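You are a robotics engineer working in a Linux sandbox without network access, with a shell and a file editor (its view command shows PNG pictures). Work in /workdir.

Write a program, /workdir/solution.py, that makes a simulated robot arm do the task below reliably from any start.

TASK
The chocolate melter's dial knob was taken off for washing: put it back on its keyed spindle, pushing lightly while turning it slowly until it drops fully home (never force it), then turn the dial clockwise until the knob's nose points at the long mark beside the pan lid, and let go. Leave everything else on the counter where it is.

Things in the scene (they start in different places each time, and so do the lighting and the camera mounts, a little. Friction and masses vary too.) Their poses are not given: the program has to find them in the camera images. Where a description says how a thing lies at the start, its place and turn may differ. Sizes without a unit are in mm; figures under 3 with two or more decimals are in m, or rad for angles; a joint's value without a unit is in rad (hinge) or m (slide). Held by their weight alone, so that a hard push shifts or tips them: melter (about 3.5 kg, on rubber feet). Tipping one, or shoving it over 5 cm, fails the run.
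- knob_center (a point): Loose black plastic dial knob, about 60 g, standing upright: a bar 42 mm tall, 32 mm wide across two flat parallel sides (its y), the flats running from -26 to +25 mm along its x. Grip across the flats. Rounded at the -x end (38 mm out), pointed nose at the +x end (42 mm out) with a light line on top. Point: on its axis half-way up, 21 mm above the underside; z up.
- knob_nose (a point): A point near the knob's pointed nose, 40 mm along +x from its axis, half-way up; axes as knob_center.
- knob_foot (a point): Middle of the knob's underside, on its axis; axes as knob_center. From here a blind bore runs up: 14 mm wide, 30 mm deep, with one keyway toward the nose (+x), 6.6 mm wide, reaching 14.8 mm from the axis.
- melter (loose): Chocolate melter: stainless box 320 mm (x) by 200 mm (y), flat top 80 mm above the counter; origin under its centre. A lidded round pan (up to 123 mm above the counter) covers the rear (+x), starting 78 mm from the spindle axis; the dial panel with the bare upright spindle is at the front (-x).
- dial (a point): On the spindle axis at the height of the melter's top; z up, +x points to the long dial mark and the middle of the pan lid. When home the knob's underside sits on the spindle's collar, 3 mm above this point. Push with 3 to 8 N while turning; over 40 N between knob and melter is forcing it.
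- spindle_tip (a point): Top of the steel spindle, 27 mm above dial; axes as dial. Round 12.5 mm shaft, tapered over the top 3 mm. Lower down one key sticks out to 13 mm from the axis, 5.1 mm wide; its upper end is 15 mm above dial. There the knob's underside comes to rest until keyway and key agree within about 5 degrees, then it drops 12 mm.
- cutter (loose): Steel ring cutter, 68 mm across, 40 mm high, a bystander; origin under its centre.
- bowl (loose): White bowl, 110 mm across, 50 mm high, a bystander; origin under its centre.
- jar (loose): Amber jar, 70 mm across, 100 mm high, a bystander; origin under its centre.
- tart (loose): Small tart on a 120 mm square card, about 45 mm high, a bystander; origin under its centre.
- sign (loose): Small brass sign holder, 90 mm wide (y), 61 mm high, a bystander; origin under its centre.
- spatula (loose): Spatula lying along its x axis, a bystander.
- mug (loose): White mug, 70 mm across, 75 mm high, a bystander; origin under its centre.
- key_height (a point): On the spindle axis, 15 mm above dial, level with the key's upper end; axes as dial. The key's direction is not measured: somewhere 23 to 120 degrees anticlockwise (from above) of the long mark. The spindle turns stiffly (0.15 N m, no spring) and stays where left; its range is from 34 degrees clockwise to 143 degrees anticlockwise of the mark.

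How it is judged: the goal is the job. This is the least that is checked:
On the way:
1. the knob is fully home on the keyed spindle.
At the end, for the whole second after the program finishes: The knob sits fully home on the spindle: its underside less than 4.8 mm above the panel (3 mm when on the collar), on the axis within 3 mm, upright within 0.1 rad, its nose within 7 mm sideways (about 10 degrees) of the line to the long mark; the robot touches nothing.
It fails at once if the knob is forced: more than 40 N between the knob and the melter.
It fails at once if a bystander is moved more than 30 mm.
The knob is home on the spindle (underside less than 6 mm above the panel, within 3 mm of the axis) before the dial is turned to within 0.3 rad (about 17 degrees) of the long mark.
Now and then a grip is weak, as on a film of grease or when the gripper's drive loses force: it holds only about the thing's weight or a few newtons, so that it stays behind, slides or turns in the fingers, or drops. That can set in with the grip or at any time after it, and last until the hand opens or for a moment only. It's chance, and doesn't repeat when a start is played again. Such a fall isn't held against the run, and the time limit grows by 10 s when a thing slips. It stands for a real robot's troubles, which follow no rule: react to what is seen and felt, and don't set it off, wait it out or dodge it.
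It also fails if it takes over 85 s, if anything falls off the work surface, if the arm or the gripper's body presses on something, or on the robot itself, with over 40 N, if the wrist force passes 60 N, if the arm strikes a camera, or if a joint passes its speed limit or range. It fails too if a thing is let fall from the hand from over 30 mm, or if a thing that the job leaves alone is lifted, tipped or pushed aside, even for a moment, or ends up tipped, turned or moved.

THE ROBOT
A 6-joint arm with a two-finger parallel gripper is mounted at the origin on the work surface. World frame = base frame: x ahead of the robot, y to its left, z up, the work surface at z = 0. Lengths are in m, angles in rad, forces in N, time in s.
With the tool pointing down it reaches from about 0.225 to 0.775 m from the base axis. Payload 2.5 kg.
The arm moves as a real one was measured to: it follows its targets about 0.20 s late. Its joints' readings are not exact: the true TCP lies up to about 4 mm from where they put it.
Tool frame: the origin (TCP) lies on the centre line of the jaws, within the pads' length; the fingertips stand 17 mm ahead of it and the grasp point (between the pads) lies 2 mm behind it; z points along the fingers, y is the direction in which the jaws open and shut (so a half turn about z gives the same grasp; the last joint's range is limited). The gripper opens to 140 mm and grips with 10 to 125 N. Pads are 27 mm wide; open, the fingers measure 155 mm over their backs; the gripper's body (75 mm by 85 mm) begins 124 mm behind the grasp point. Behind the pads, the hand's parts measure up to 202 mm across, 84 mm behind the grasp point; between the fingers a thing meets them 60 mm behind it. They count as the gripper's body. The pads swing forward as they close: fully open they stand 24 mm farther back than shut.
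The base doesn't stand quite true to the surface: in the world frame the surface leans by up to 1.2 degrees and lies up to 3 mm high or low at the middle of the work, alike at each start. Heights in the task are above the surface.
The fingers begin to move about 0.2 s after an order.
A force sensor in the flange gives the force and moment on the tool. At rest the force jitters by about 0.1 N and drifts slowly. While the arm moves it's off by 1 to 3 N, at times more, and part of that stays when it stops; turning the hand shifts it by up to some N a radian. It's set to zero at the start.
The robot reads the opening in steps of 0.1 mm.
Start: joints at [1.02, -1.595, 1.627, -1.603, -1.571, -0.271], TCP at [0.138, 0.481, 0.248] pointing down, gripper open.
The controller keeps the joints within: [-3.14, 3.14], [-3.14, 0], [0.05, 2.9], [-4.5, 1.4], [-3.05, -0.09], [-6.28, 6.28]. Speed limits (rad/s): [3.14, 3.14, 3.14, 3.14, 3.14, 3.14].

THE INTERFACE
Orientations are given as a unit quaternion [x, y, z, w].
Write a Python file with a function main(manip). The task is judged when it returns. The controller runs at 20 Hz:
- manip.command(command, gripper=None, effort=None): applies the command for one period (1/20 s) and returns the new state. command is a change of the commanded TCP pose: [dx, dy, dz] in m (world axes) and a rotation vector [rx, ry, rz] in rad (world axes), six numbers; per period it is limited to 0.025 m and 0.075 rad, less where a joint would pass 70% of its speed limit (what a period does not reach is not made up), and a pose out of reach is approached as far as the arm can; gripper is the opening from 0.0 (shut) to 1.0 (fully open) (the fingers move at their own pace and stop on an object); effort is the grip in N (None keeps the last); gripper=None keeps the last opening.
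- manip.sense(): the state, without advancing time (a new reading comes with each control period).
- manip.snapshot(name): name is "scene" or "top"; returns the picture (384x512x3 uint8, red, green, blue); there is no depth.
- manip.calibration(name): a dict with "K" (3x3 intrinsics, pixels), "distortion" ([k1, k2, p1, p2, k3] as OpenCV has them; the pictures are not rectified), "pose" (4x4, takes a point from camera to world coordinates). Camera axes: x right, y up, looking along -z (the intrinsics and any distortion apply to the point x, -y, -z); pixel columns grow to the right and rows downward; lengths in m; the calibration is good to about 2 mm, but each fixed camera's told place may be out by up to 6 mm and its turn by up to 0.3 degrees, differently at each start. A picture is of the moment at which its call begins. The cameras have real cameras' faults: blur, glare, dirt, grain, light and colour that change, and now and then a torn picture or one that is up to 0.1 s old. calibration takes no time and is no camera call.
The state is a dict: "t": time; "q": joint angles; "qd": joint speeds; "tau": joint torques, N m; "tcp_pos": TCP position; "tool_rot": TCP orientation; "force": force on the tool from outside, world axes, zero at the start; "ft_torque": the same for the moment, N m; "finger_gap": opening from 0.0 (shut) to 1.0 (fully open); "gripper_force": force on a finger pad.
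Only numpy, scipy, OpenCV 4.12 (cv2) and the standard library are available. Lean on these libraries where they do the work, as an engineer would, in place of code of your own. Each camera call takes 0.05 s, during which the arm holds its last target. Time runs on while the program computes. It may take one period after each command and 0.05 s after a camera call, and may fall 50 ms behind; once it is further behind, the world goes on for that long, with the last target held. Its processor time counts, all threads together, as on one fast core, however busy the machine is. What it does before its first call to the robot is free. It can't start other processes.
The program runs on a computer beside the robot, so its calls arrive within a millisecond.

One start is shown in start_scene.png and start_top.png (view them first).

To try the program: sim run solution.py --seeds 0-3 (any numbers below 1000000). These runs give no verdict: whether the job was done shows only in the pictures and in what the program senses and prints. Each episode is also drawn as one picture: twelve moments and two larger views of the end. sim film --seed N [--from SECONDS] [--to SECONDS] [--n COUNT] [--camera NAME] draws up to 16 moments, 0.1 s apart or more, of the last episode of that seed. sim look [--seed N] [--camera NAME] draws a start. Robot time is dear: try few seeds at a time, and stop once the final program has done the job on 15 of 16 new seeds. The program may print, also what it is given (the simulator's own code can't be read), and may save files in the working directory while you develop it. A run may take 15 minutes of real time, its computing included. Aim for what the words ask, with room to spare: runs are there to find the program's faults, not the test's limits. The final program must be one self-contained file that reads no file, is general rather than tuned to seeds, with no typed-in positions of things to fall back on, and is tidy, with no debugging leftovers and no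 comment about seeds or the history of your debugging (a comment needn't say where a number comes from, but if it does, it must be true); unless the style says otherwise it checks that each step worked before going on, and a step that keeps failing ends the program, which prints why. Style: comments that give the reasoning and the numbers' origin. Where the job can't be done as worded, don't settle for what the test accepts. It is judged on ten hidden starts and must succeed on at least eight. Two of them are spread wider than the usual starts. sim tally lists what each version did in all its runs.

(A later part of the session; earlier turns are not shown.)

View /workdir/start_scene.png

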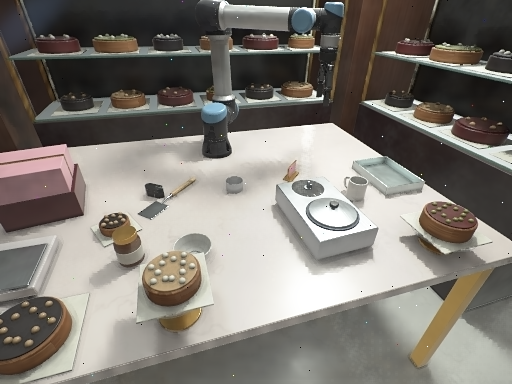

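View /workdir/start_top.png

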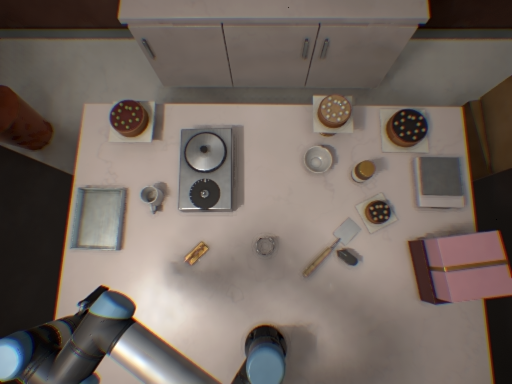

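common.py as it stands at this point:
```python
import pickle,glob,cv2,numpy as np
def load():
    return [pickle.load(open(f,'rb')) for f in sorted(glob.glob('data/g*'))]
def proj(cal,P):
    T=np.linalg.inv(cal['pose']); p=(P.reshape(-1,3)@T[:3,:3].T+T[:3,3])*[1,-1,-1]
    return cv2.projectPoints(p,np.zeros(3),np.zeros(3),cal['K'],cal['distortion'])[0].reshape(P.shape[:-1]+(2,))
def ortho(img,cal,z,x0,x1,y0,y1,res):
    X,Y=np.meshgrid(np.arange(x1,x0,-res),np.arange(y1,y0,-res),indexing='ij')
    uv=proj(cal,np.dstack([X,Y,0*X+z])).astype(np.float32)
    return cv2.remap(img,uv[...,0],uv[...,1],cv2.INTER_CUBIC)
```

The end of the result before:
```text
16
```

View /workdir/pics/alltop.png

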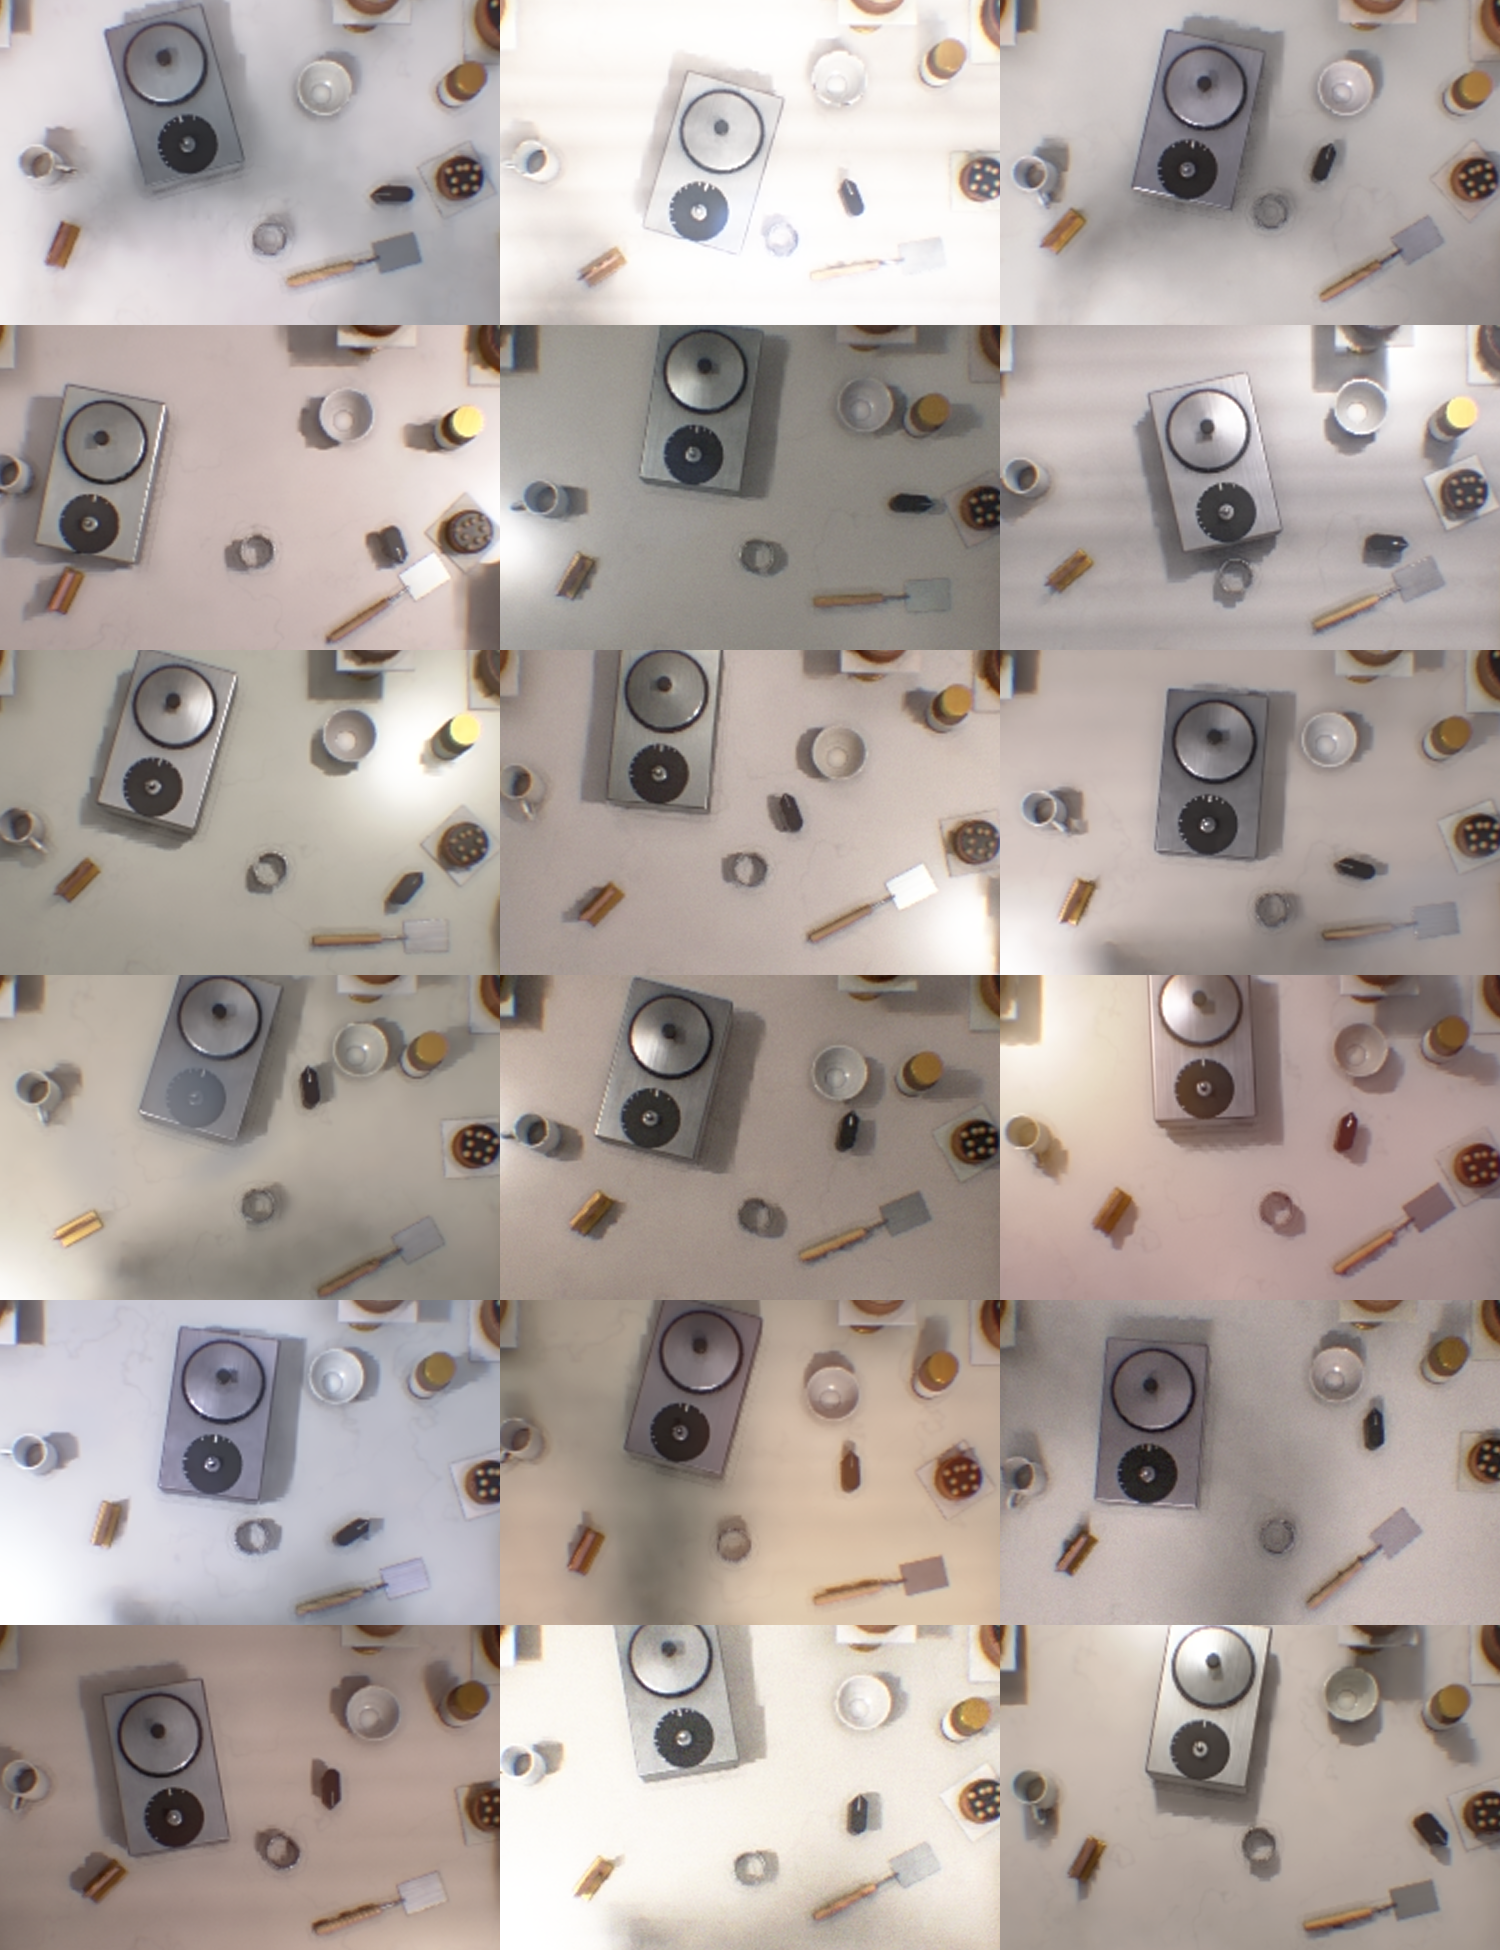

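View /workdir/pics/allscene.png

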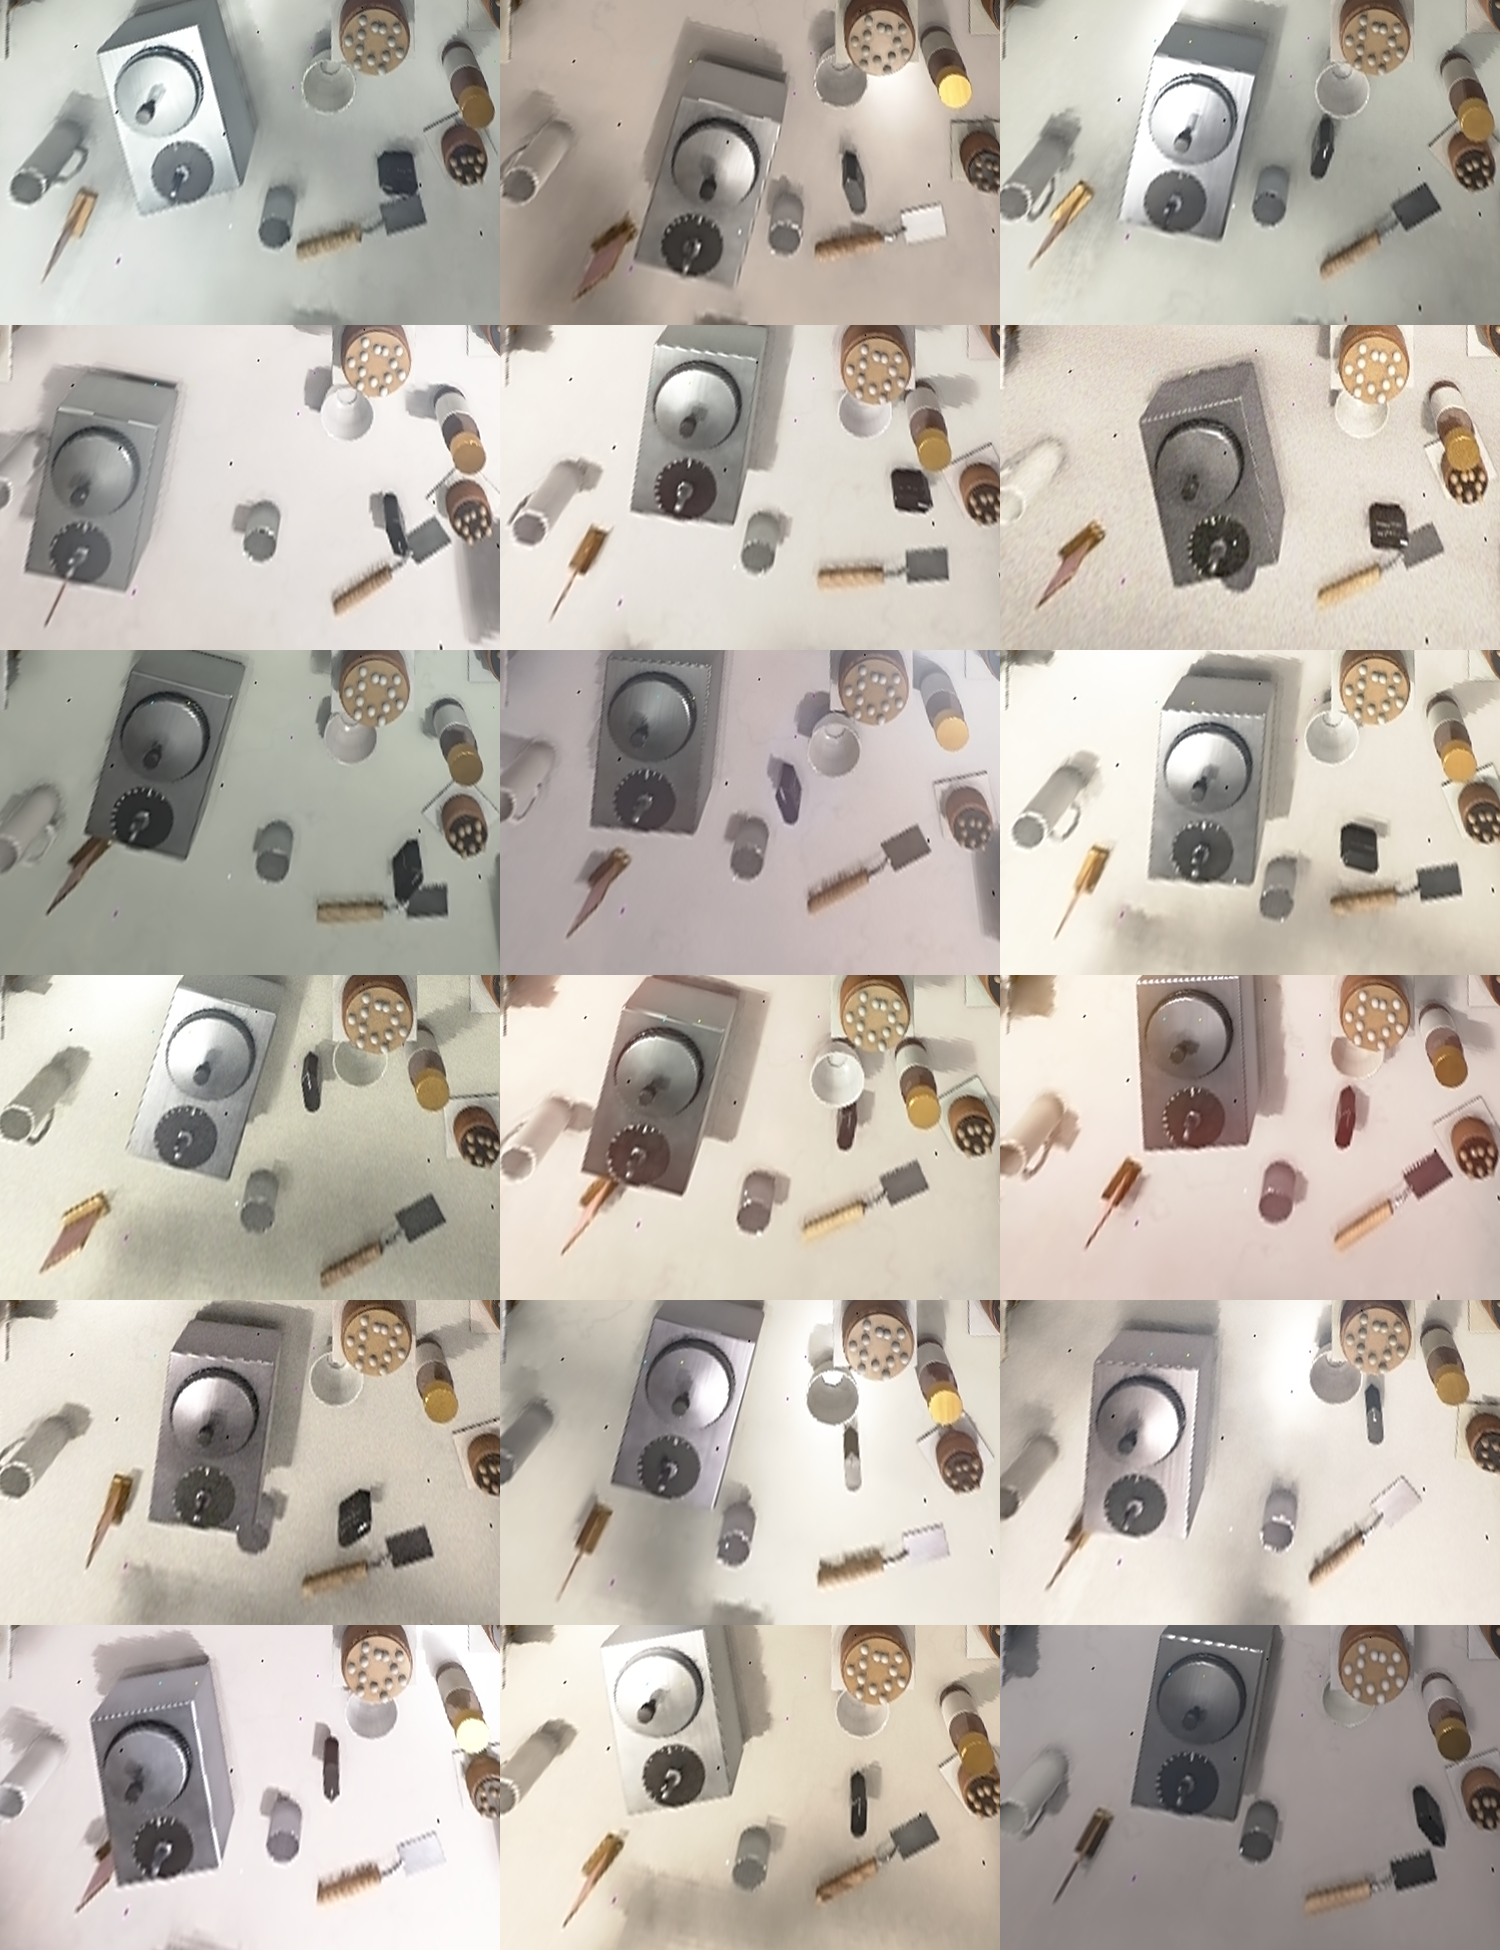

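```bash
cd /workdir; python3 - <<'E'
from common import *
D=load()
px=[(392,193),(850,197),(1325,162),(393,545),(912,502),(1386,543),(405,888),(790,812),(1357,868),(310,1086),(848,1131),(1346,1135),(351,1532),(850,1470),(1374,1428),(330,1788),(857,1813),(1430,1828)]
K=[(.85-(v%325)*.002,.5-(u%500)*.002) for u,v in px]
pickle.dump(K,open('knobs.pk','wb'))
t=[ortho(np.median(d['img']['top'],0).astype(np.uint8),d['cal']['top'],.042,k[0]-.0625,k[0]+.0624,k[1]-.0625,k[1]+.0624,.0005)[:250,:250] for d,k in zip(D,K)]
cv2.imwrite(f'pics/knobs.png',np.vstack([np.hstack(t[i:i+6]) for i in range(0,18,6)])[...,::-1])
t=[ortho(np.median(D[i]['img']['top'],0).astype(np.uint8),D[i]['cal']['top'],.08,.4,.9,-.05,.35,.0007) for i in (0,9,11)]
cv2.imwrite(f'pics/mel.png',np.hstack(t)[...,::-1])
E
```

View /workdir/pics/knobs.png

View /workdir/pics/mel.png

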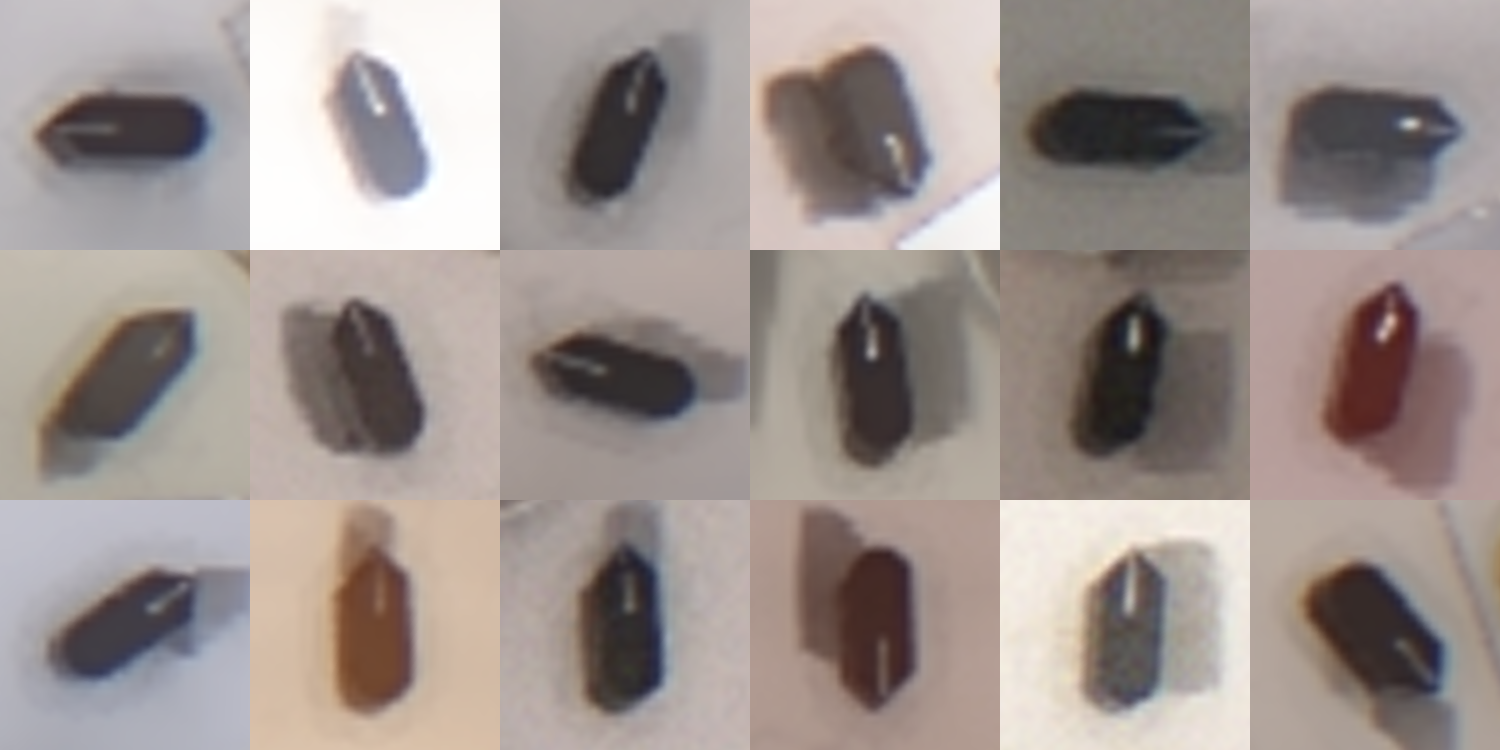

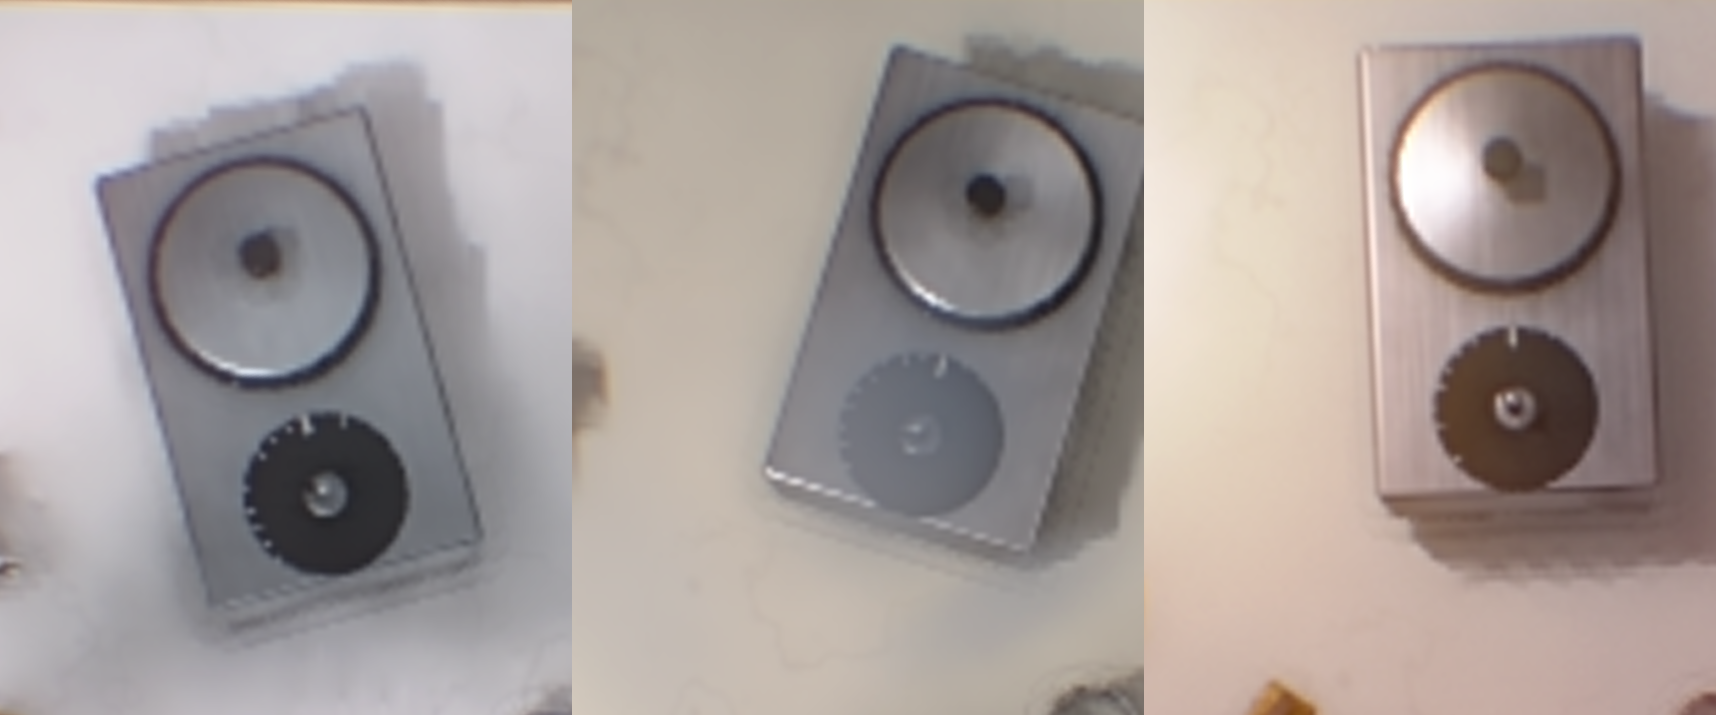

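```bash
cd /workdir; cat > vis.py <<'E'
import cv2
import numpy as np
from scipy import ndimage, optimize

# ---- Sizes from the task description (m) ----
KNOB_H = 0.042
KNOB_HALF_W = 0.016
KNOB_TAIL = 0.038
PANEL_Z = 0.080
# ---- Sizes measured in rectified top pictures (m) ----
DISC_R = 0.058
RING_R = 0.0775
RING_X = 0.160
RING_Z = 0.088
BOX_FRONT = -0.060


def unit(angle):
    return np.array([np.cos(angle), np.sin(angle)])


def rot2(angle):
    c, s = np.cos(angle), np.sin(angle)
    return np.array([[c, -s], [s, c]])


def wrap(angle):
    return (angle + np.pi) % (2 * np.pi) - np.pi


class View:
    """A picture (median of several frames), sampled at points of the world."""

    def __init__(self, frames, cal):
        rgb = np.median(frames, axis=0).astype(np.float32)
        # The logarithm makes contrasts independent of how bright the light is.
        self.log = np.log(rgb @ np.float32([0.25, 0.6, 0.15]) + 10)
        self.cal = cal
        self.eye = np.asarray(cal["pose"])[:3, 3]

    def pixels(self, xy, z):
        pose, K = np.asarray(self.cal["pose"]), np.asarray(self.cal["K"])
        k1, k2, p1, p2, k3 = self.cal["distortion"]
        p = (np.concatenate([xy, np.full(xy.shape[:-1] + (1,), z)], -1) - self.eye) @ pose[:3, :3]
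        x, y = -p[..., 0] / p[..., 2], p[..., 1] / p[..., 2]
        r2 = x * x + y * y
        radial = 1 + r2 * (k1 + r2 * (k2 + r2 * k3))
        u = x * radial + 2 * p1 * x * y + p2 * (r2 + 2 * x * x)
        v = y * radial + p1 * (r2 + 2 * y * y) + 2 * p2 * x * y
        return K[0, 0] * u + K[0, 2], K[1, 1] * v + K[1, 2]

    def at(self, xy, z):
        u, v = self.pixels(xy, z)
        return ndimage.map_coordinates(self.log, [v, u], order=1, mode="nearest")


def grid(centre, half, step):
    n = int(round(half / step))
    axis = np.arange(-n, n + 1) * step
    return np.stack(np.meshgrid(axis + centre[0], axis + centre[1], indexing="ij"), -1)


def correlate(image, kernel):
    return cv2.filter2D(image, -1, kernel.astype(np.float32), borderType=cv2.BORDER_REPLICATE)


def peaks(score, count, apart):
    local = score == ndimage.maximum_filter(score, apart)
    index = np.argwhere(local & np.isfinite(score))
    return [tuple(i) for i in index[np.argsort(-score[tuple(index.T)])[:count]]]


def refine(score, pose):
    scale = np.array([0.003, 0.003, 0.06])
    fit = optimize.minimize(lambda d: -score(pose + d * scale), np.zeros(3), method="Nelder-Mead",
                            options={"initial_simplex": np.vstack([np.zeros(3), np.eye(3)]),
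                                     "xatol": 0.04, "fatol": 1e-3, "maxfev": 120})
    return -fit.fun, pose + fit.x * scale


CIRCLE = unit(np.linspace(0, 2 * np.pi, 48, endpoint=False)).T
WORK_GRID = grid((0.45, 0.0), 0.66, 0.003)[90:-45]
WORK_RANGE = np.linalg.norm(WORK_GRID, axis=-1)


def melter_score(view, pose):
    def place(p):
        return p @ rot2(pose[2]).T + pose[:2]

    def circles(x, radii):
        return place(np.multiply.outer(radii, CIRCLE) + [x, 0])

    inner, ring, outer = view.at(circles(RING_X, RING_R + np.array([-0.007, 0, 0.007])), RING_Z)
    ring = np.tanh((inner + outer - 2 * ring) / 0.8).mean()
    inner, outer = view.at(circles(0, DISC_R + np.array([-0.003, 0.003])), PANEL_Z)
    disc = np.tanh((outer - inner) / 0.4).mean()
    return ring + disc


def find_melter(view):
    radius = np.linalg.norm(grid((0, 0), 0.093, 0.003), axis=-1)
    band = np.exp(-((radius - RING_R) / 0.004) ** 2)
    wide = np.exp(-((radius - RING_R) / 0.008) ** 2)
    score = correlate(view.at(WORK_GRID, RING_Z), wide / wide.sum() - band / band.sum())
    fits = []
    for i in peaks(score, 4, 15):
        poses = [np.append(WORK_GRID[i] - RING_X * unit(a), a) for a in np.radians(np.arange(-90, 91, 2))]
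        start = max(poses, key=lambda p: melter_score(view, p))
        fits.append(refine(lambda p: melter_score(view, p), start))
    return sorted(fits, key=lambda f: -f[0])


def knob_outline():
    tail = [(-0.026 - 0.012 * np.sin(a), KNOB_HALF_W * np.cos(a)) for a in np.linspace(0, np.pi, 9)]
    return np.array(tail + [(0.025, -KNOB_HALF_W), (0.042, 0.0), (0.025, KNOB_HALF_W)])


def knob_edges():
    corners = knob_outline()
    points, normals = [], []
    for a, b in zip(corners, np.roll(corners, -1, 0)):
        length = np.linalg.norm(b - a)
        n = max(1, round(length / 0.004))
        points += [a + (b - a) * (i + 0.5) / n for i in range(n)]
        normals += [np.array([b[1] - a[1], a[0] - b[0]]) / length] * n
    return np.array(points), np.array(normals)


EDGE, NORMAL = knob_edges()
LINE = np.column_stack([np.linspace(0.010, 0.032, 8), np.zeros(8)])
BODY = np.array([(x, y) for x in np.linspace(-0.028, -0.002, 6) for y in (-0.008, 0, 0.008)])


def knob_score(view, pose, base, parts=False):
    turn = rot2(pose[2]).T
    top = base + KNOB_H
    edge, normal = EDGE @ turn + pose[:2], NORMAL @ turn
    # Where a side wall faces the camera, the outline is the wall's foot.
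    sight = view.eye[:2] - edge
    foot = edge + sight * KNOB_H / (view.eye[2] - base)
    facing = (sight * normal).sum(1) > 0
    outer = np.where(facing[:, None], foot, edge) + 0.003 * normal
    across = 0.006 * turn[1]
    line = LINE @ turn + pose[:2]
    groups = [edge - 0.003 * normal, outer, line, line + across, line - across, BODY @ turn + pose[:2]]
    values = view.at(np.vstack(groups), top)
    inner, outer, line, left, right, body = np.split(values, np.cumsum([len(g) for g in groups])[:-1])
    outline = np.tanh((outer - inner) / 0.5).mean()
    stripe = np.tanh((line - np.maximum(left, right)) / 0.25).mean()
    uneven = body.std() + np.abs(inner - body.mean()).mean()
    if parts: return outline, stripe, uneven
    return outline + 0.4 * stripe - 0.7 * uneven


def knob_kernels():
    cells = grid((0, 0), 0.054, 0.003)
    outline = (knob_outline() * 1000).astype(np.float32)
    kernels = []
    for angle in np.radians(np.arange(0, 180, 15)):
        depth = np.array([[cv2.pointPolygonTest(outline, tuple(p), True) for p in row]
                          for row in cells @ rot2(angle) * 1000])
        inside, around = depth > 0, (depth < -2) & (depth > -11)
        kernels.append((angle, inside / inside.sum(), around / around.sum()))
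    return kernels


KERNELS = knob_kernels()


def find_knob(view, base, allowed):
    image = view.at(WORK_GRID, base + KNOB_H)
    scores = []
    for _, inside, around in KERNELS:
        mean = correlate(image, inside)
        spread = np.sqrt(np.maximum(correlate(image * image, inside) - mean * mean, 0))
        scores.append(correlate(image, around) - mean - spread)
    scores = np.array(scores)
    fits = []
    for i in peaks(np.where(allowed, scores.max(0), -np.inf), 5, 9):
        angle = KERNELS[scores[:, i[0], i[1]].argmax()][0]
        for flip in (0, np.pi):
            fits.append(refine(lambda p: knob_score(view, p, base), np.append(WORK_GRID[i], angle + flip)))
    return sorted(fits, key=lambda f: -f[0])
E
cat > tv.py <<'E'
from common import *
from vis import *
import time
cv2.setNumThreads(1)
D=load();K=pickle.load(open('knobs.pk','rb'))
tk=[];tm=[]
for i,d in enumerate(D):
    t=time.time();v=View(d['img']['top'],d['cal']['top']);M=find_melter(v);t1=time.time()
    m=M[0][1]
    loc=(WORK_GRID-m[:2])@rot2(m[2])
    F=find_knob(v,0,(WORK_RANGE>.22)&(WORK_RANGE<.8)&~((abs(loc[...,0]-.1)<.17)&(abs(loc[...,1])<.11)));k=F[0][1]
    oth=[f[0] for f in F if np.linalg.norm(f[1][:2]-k[:2])>.03][0]; fl=[f[0] for f in F if np.linalg.norm(f[1][:2]-k[:2])<.03 and abs(wrap(f[1][2]-k[2]))>1][0]
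    print(i,'M %.2f %.2f'%(M[0][0],M[1][0]),m.round(3),'K %.2f flip %.2f oth %.2f'%(F[0][0],fl,oth),k.round(3),np.round(knob_score(v,k,0,1),2),'%.2f %.2f'%(t1-t,time.time()-t1))
    im=np.median(d['img']['top'],0).astype(np.uint8)
    o=ortho(im,d['cal']['top'],.042,k[0]-.0625,k[0]+.0625,k[1]-.0625,k[1]+.0625,.0005)[:250,:250].copy()
    p=125-(knob_outline()@rot2(k[2]).T)/.0005
    cv2.polylines(o,[p[:,::-1].round().astype(np.int32)],True,(0,255,0));tk.append(o)
    o=ortho(im,d['cal']['top'],.08,m[0]-.08,m[0]+.27,m[1]-.125,m[1]+.125,.001)[:350,:250].copy()
    for pts in (CIRCLE*DISC_R,CIRCLE*RING_R+[RING_X,0],np.array([[-.06,-.1],[.26,-.1],[.26,.1],[-.06,.1]]),np.array([[0,0],[.04,0]])):
        p=np.array([270,125])-(pts@rot2(m[2]).T)/.001
        cv2.polylines(o,[p[:,::-1].round().astype(np.int32)],True,(0,255,0))
    tm.append(o)
cv2.imwrite(f'pics/fit.png',np.vstack([np.hstack(t[i:i+6]) for t in (tk,tm) for i in range(0,18,6)])[...,::-1])
E
python3 tv.py
```

View /workdir/pics/fit.png

```text
0 M 1.68 0.38 [0.554 0.122 0.27 ] K 1.10 flip 0.68 oth 0.55 [ 0.462 -0.287  1.571] [0.88 0.84 0.17] 0.11 0.34
1 M 1.55 0.32 [ 0.424  0.101 -0.287] K 0.92 flip 0.56 oth 0.52 [ 0.455 -0.204  0.347] [0.72 0.72 0.12] 0.10 0.33
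2 M 1.76 0.39 [ 0.507  0.123 -0.22 ] K 1.10 flip 0.65 oth 0.57 [ 0.526 -0.147  5.893] [0.88 0.85 0.17] 0.11 0.35
3 M 1.82 0.30 [ 0.449  0.313 -0.208] K 0.61 flip 0.43 oth 0.28 [0.17  0.621 5.468] [0.84 0.11 0.39] 0.11 0.33
4 M 1.79 0.30 [ 0.584  0.11  -0.143] K 1.08 flip 0.69 oth 0.70 [ 0.494 -0.325  4.67 ] [0.87 0.73 0.12] 0.12 0.32
5 M 1.79 0.31 [0.472 0.048 0.215] K 0.93 flip 0.48 oth 0.77 [ 0.414 -0.274  4.634] [0.65 0.84 0.08] 0.10 0.33
6 M 1.79 0.44 [ 0.568  0.19  -0.284] K 0.83 flip 0.65 oth 0.63 [ 0.374 -0.315  5.542] [0.78 0.32 0.11] 0.11 0.32
7 M 1.76 0.39 [ 0.594  0.177 -0.102] K 0.96 flip 0.61 oth 0.49 [ 0.526 -0.081  0.333] [0.75 0.73 0.12] 0.11 0.33
8 M 1.72 0.46 [ 0.497  0.083 -0.077] K 1.10 flip 0.64 oth 0.64 [ 0.414 -0.212  1.304] [0.87 0.91 0.18] 0.09 0.32
9 M 1.23 0.41 [ 0.595  0.106 -0.293] K 1.15 flip 0.59 oth 0.54 [ 0.628 -0.12   0.135] [0.87 0.92 0.13] 0.10 0.33
10 M 1.82 0.54 [ 0.557  0.194 -0.245] K 1.10 flip 0.53 oth 0.75 [ 0.538 -0.195  6.051] [0.88 0.9  0.19] 0.10 0.31
11 M 1.62 0.44 [0.614 0.09  0.049] K 1.12 flip 0.52 oth 0.75 [ 0.536 -0.193  6.033] [0.84 0.93 0.13] 0.11 0.32
12 M 1.64 0.33 [ 0.515  0.075 -0.134] K 1.06 flip 0.63 oth 0.60 [ 0.387 -0.204  5.301] [0.82 0.82 0.13] 0.10 0.32
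13 M 1.75 0.39 [ 0.576  0.137 -0.263] K 0.96 flip 0.70 oth 0.47 [ 0.507 -0.202 -0.001] [0.81 0.53 0.09] 0.10 0.31
14 M 1.86 0.40 [ 0.499  0.199 -0.075] K 1.07 flip 0.73 oth 0.57 [ 0.593 -0.249  0.022] [0.92 0.71 0.18] 0.10 0.30
15 M 1.86 0.54 [0.462 0.149 0.168] K 1.09 flip 0.70 oth 0.67 [ 0.525 -0.162  3.184] [0.83 0.88 0.14] 0.09 0.32
16 M 1.74 0.44 [0.615 0.129 0.168] K 1.08 flip 0.54 oth 0.58 [ 0.472 -0.216 -0.048] [0.81 0.9  0.13] 0.11 0.31
17 M 1.71 0.38 [ 0.591  0.097 -0.163] K 1.11 flip 0.71 oth 0.43 [ 0.442 -0.365  3.88 ] [0.88 0.83 0.14] 0.10 0.28
```

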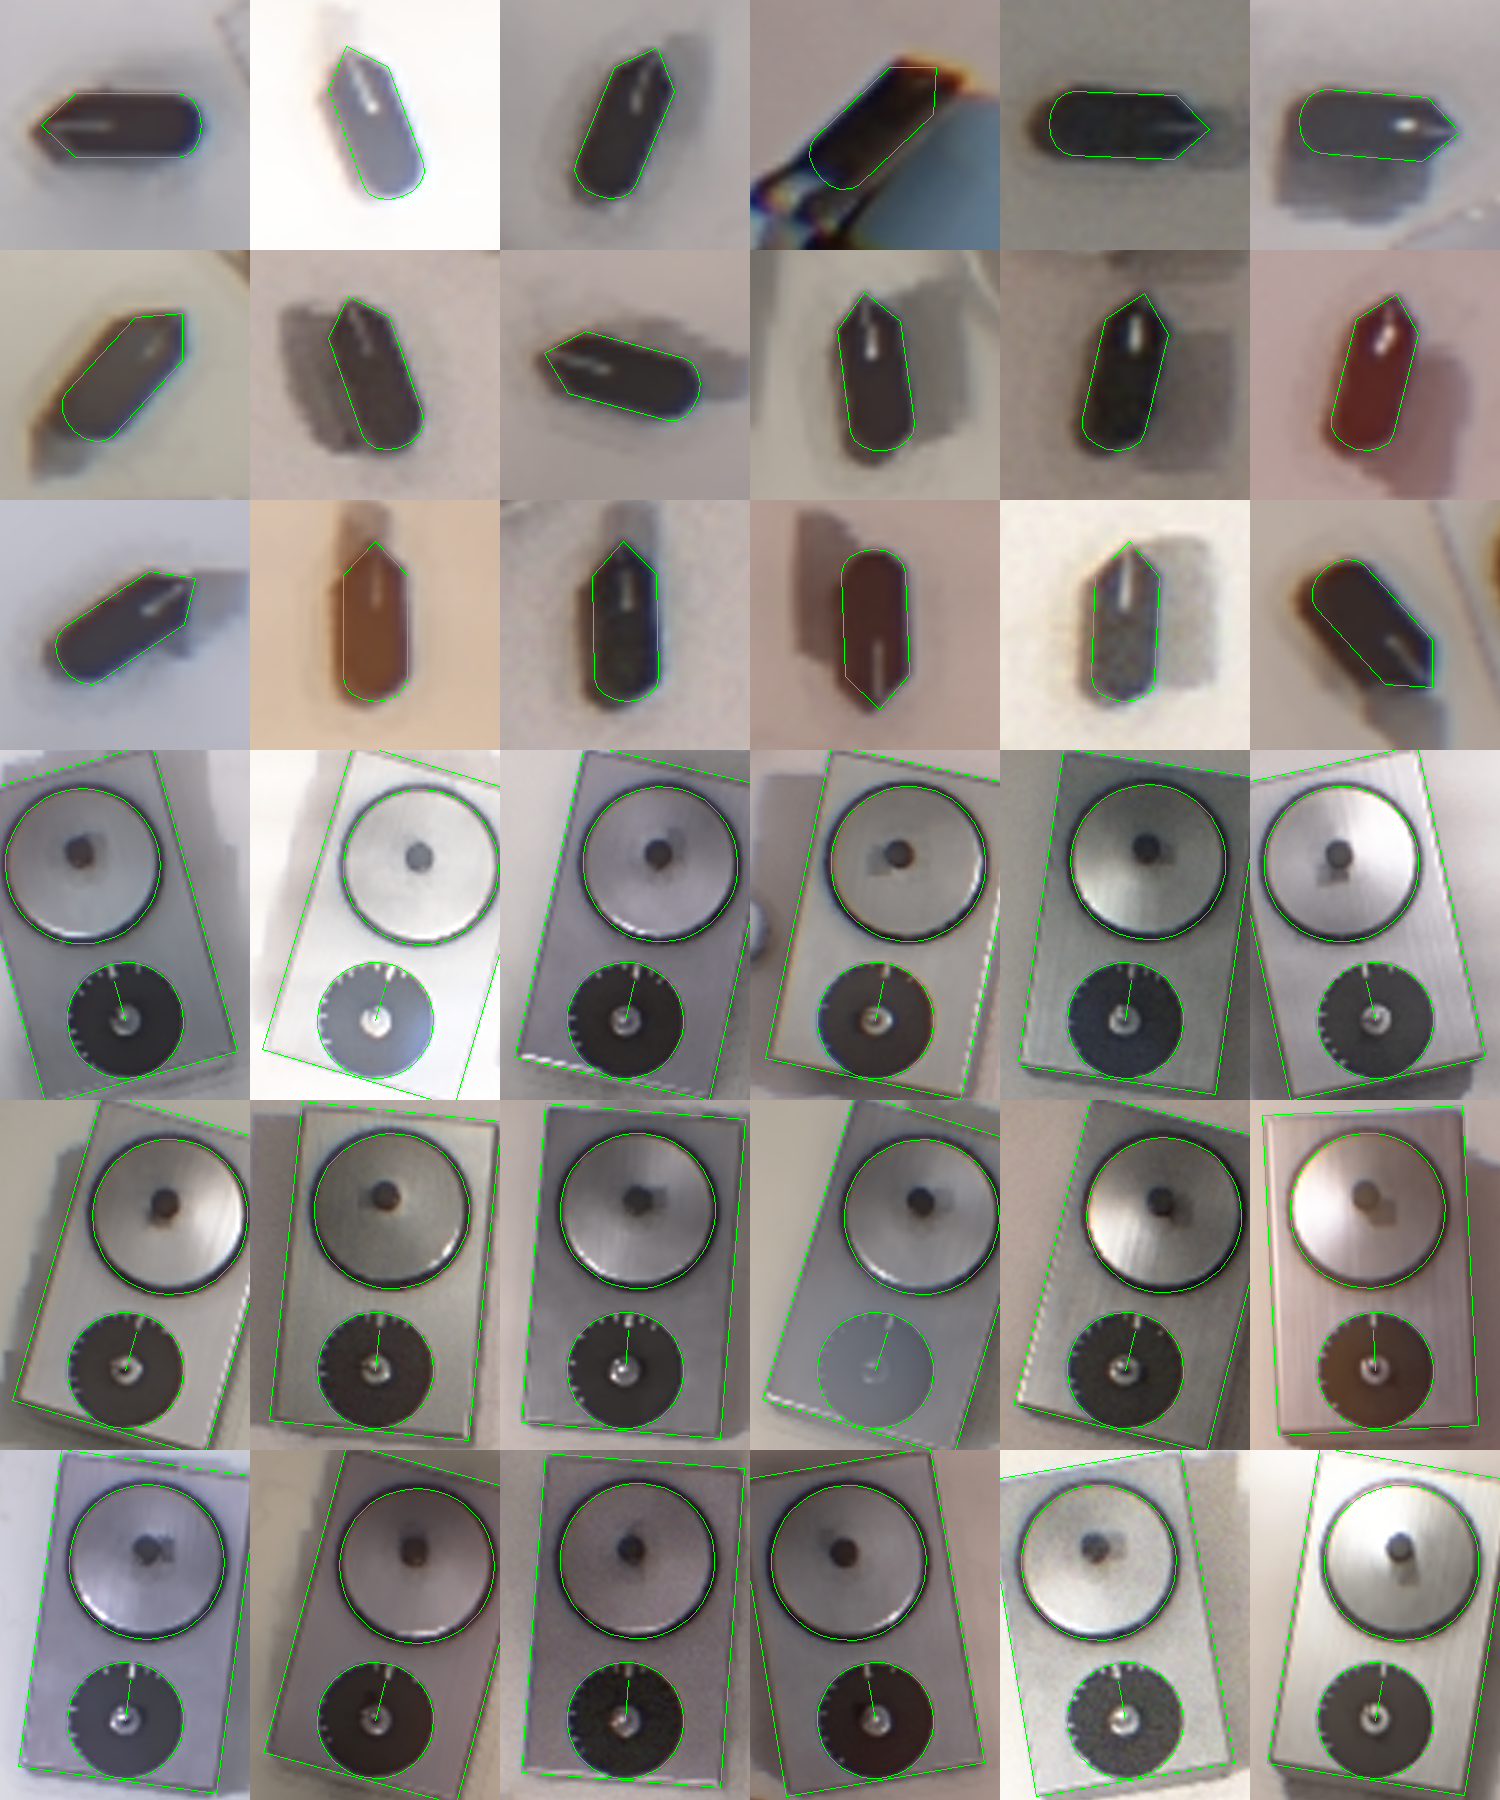

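```bash
cd /workdir; python3 - <<'E'
s=open('vis.py').read()
a=s.index('def knob_score');b=s.index('def knob_kernels')
s=s[:a]+'''def knob_score(view, centres, yaw, base):
    turn = rot2(yaw).T
    normal = NORMAL @ turn
    # Where a side wall faces the camera, the outline is the wall's foot.
    sight = view.eye[:2] - centres.mean(0)
    foot = np.outer(normal @ sight > 0, sight * KNOB_H / (view.eye[2] - base))
    edge, line, across = EDGE @ turn, LINE @ turn, 0.006 * turn[1]
    groups = [edge - 0.003 * normal, edge + foot + 0.003 * normal, line, line + across, line - across, BODY @ turn]
    values = view.at(centres[:, None] + np.vstack(groups), base + KNOB_H)
    inner, outer, line, left, right, body = np.split(values, np.cumsum([len(g) for g in groups])[:-1], axis=1)
    outline = np.tanh((outer - inner) / 0.4).mean(1)
    stripe = np.tanh((line - np.maximum(left, right)) / 0.2).mean(1)
    uneven = body.std(1) + np.abs(inner - body.mean(1, keepdims=True)).mean(1)
    return outline + 0.6 * stripe - 0.7 * uneven


def fit_knob(view, near, base):
    centres = grid(near, 0.012, 0.003).reshape(-1, 2)
    yaws = np.radians(np.arange(0, 360, 12))
    scores = np.array([knob_score(view, centres, yaw, base) for yaw in yaws])
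    a, c = np.unravel_index(scores.argmax(), scores.shape)
    return refine(lambda p: knob_score(view, p[None, :2], p[2], base)[0], np.append(centres[c], yaws[a]))


'''+s[b:]
a=s.index('    scores = np.array(scores)\n    fits')
s=s[:a]+'''    best = np.where(allowed, np.max(scores, axis=0), -np.inf)
    fits = [fit_knob(view, WORK_GRID[i], base) for i in peaks(best, 10, 9)]
    return sorted(fits, key=lambda f: -f[0])
'''
s=s.replace("- mean - spread)","- mean - 1.5 * spread)")
s=s.replace('''        u, v = self.pixels(xy, z)
''','''        u, v = self.pixels(xy, z)
''')
open('vis.py','w').write(s)
s=open('tv.py').read()
s=s.replace("; fl=[f[0] for f in F if np.linalg.norm(f[1][:2]-k[:2])<.03 and abs(wrap(f[1][2]-k[2]))>1][0]","; fl=refine(lambda p:knob_score(v,p[None,:2],p[2],0)[0],k+[*(.004*unit(k[2])),np.pi])[0]").replace("np.round(knob_score(v,k,0,1),2)","round(np.linalg.norm(k[:2]-K[i]),3),[f[1][:2].round(2) for f in F if f[0]==oth][0]")
open('tv.py','w').write(s)
E
python3 tv.py
```

```text
0 M 1.68 0.38 [0.554 0.122 0.27 ] K 1.37 flip 0.76 oth 0.75 [ 0.463 -0.287  1.572] 0.003 [0.37 0.38] 0.11 0.51
1 M 1.55 0.32 [ 0.424  0.101 -0.287] K 1.21 flip 0.65 oth 0.61 [ 0.455 -0.204  0.343] 0.004 [0.16 0.62] 0.09 0.50
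2 M 1.76 0.39 [ 0.507  0.123 -0.22 ] K 1.36 flip 0.72 oth 0.63 [ 0.526 -0.148  5.894] 0.002 [0.13 0.51] 0.10 0.49
3 M 1.82 0.30 [ 0.449  0.313 -0.208] K 1.04 flip 0.46 oth 0.70 [ 0.412 -0.289  3.541] 0.004 [0.17 0.62] 0.11 0.51
4 M 1.79 0.30 [ 0.584  0.11  -0.143] K 1.31 flip 0.70 oth 0.76 [ 0.494 -0.325  4.673] 0.003 [0.16 0.63] 0.11 0.50
5 M 1.79 0.31 [0.472 0.048 0.215] K 1.22 flip 0.55 oth 0.84 [ 0.414 -0.274  4.633] 0.002 [0.16 0.63] 0.09 0.50
6 M 1.79 0.44 [ 0.568  0.19  -0.284] K 1.01 flip 0.74 oth 0.79 [ 0.374 -0.314  5.536] 0.004 [ 0.44 -0.41] 0.10 0.51
7 M 1.76 0.39 [ 0.594  0.177 -0.102] K 1.23 flip 0.70 oth 0.69 [ 0.526 -0.081  0.334] 0.001 [0.06 0.52] 0.11 0.49
8 M 1.72 0.46 [ 0.497  0.083 -0.077] K 1.38 flip 0.69 oth 0.71 [ 0.414 -0.212  1.302] 0.002 [0.15 0.63] 0.09 0.49
9 M 1.23 0.41 [ 0.595  0.106 -0.293] K 1.41 flip 0.64 oth 0.58 [ 0.628 -0.12   0.136] 0.001 [ 0.36 -0.55] 0.10 0.50
10 M 1.82 0.54 [ 0.557  0.194 -0.245] K 1.35 flip 0.60 oth 0.88 [ 0.538 -0.196  6.069] 0.001 [0.17 0.62] 0.09 0.49
11 M 1.62 0.44 [0.614 0.09  0.049] K 1.39 flip 0.59 oth 0.79 [ 0.536 -0.193  6.032] 0.006 [0.16 0.62] 0.11 0.49
12 M 1.64 0.33 [ 0.515  0.075 -0.134] K 1.33 flip 0.70 oth 0.70 [ 0.387 -0.205  5.305] 0.003 [0.16 0.63] 0.09 0.50
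13 M 1.75 0.39 [ 0.576  0.137 -0.263] K 1.21 flip 0.76 oth 0.54 [ 0.505 -0.202 -0.027] 0.005 [0.16 0.52] 0.09 0.51
14 M 1.86 0.40 [ 0.499  0.199 -0.075] K 1.30 flip 0.79 oth 0.61 [ 0.592 -0.25   0.031] 0.002 [0.13 0.52] 0.11 0.49
15 M 1.86 0.54 [0.462 0.149 0.168] K 1.36 flip 0.76 oth 0.89 [ 0.525 -0.162  3.185] 0.003 [0.17 0.62] 0.09 0.49
16 M 1.74 0.44 [0.615 0.129 0.168] K 1.36 flip 0.70 oth 0.71 [ 0.471 -0.216 -0.052] 0.004 [0.18 0.63] 0.11 0.53
17 M 1.71 0.38 [ 0.591  0.097 -0.163] K 1.37 flip 0.75 oth 0.55 [ 0.442 -0.365  3.882] 0.005 [ 0.36 -0.54] 0.10 0.51
```

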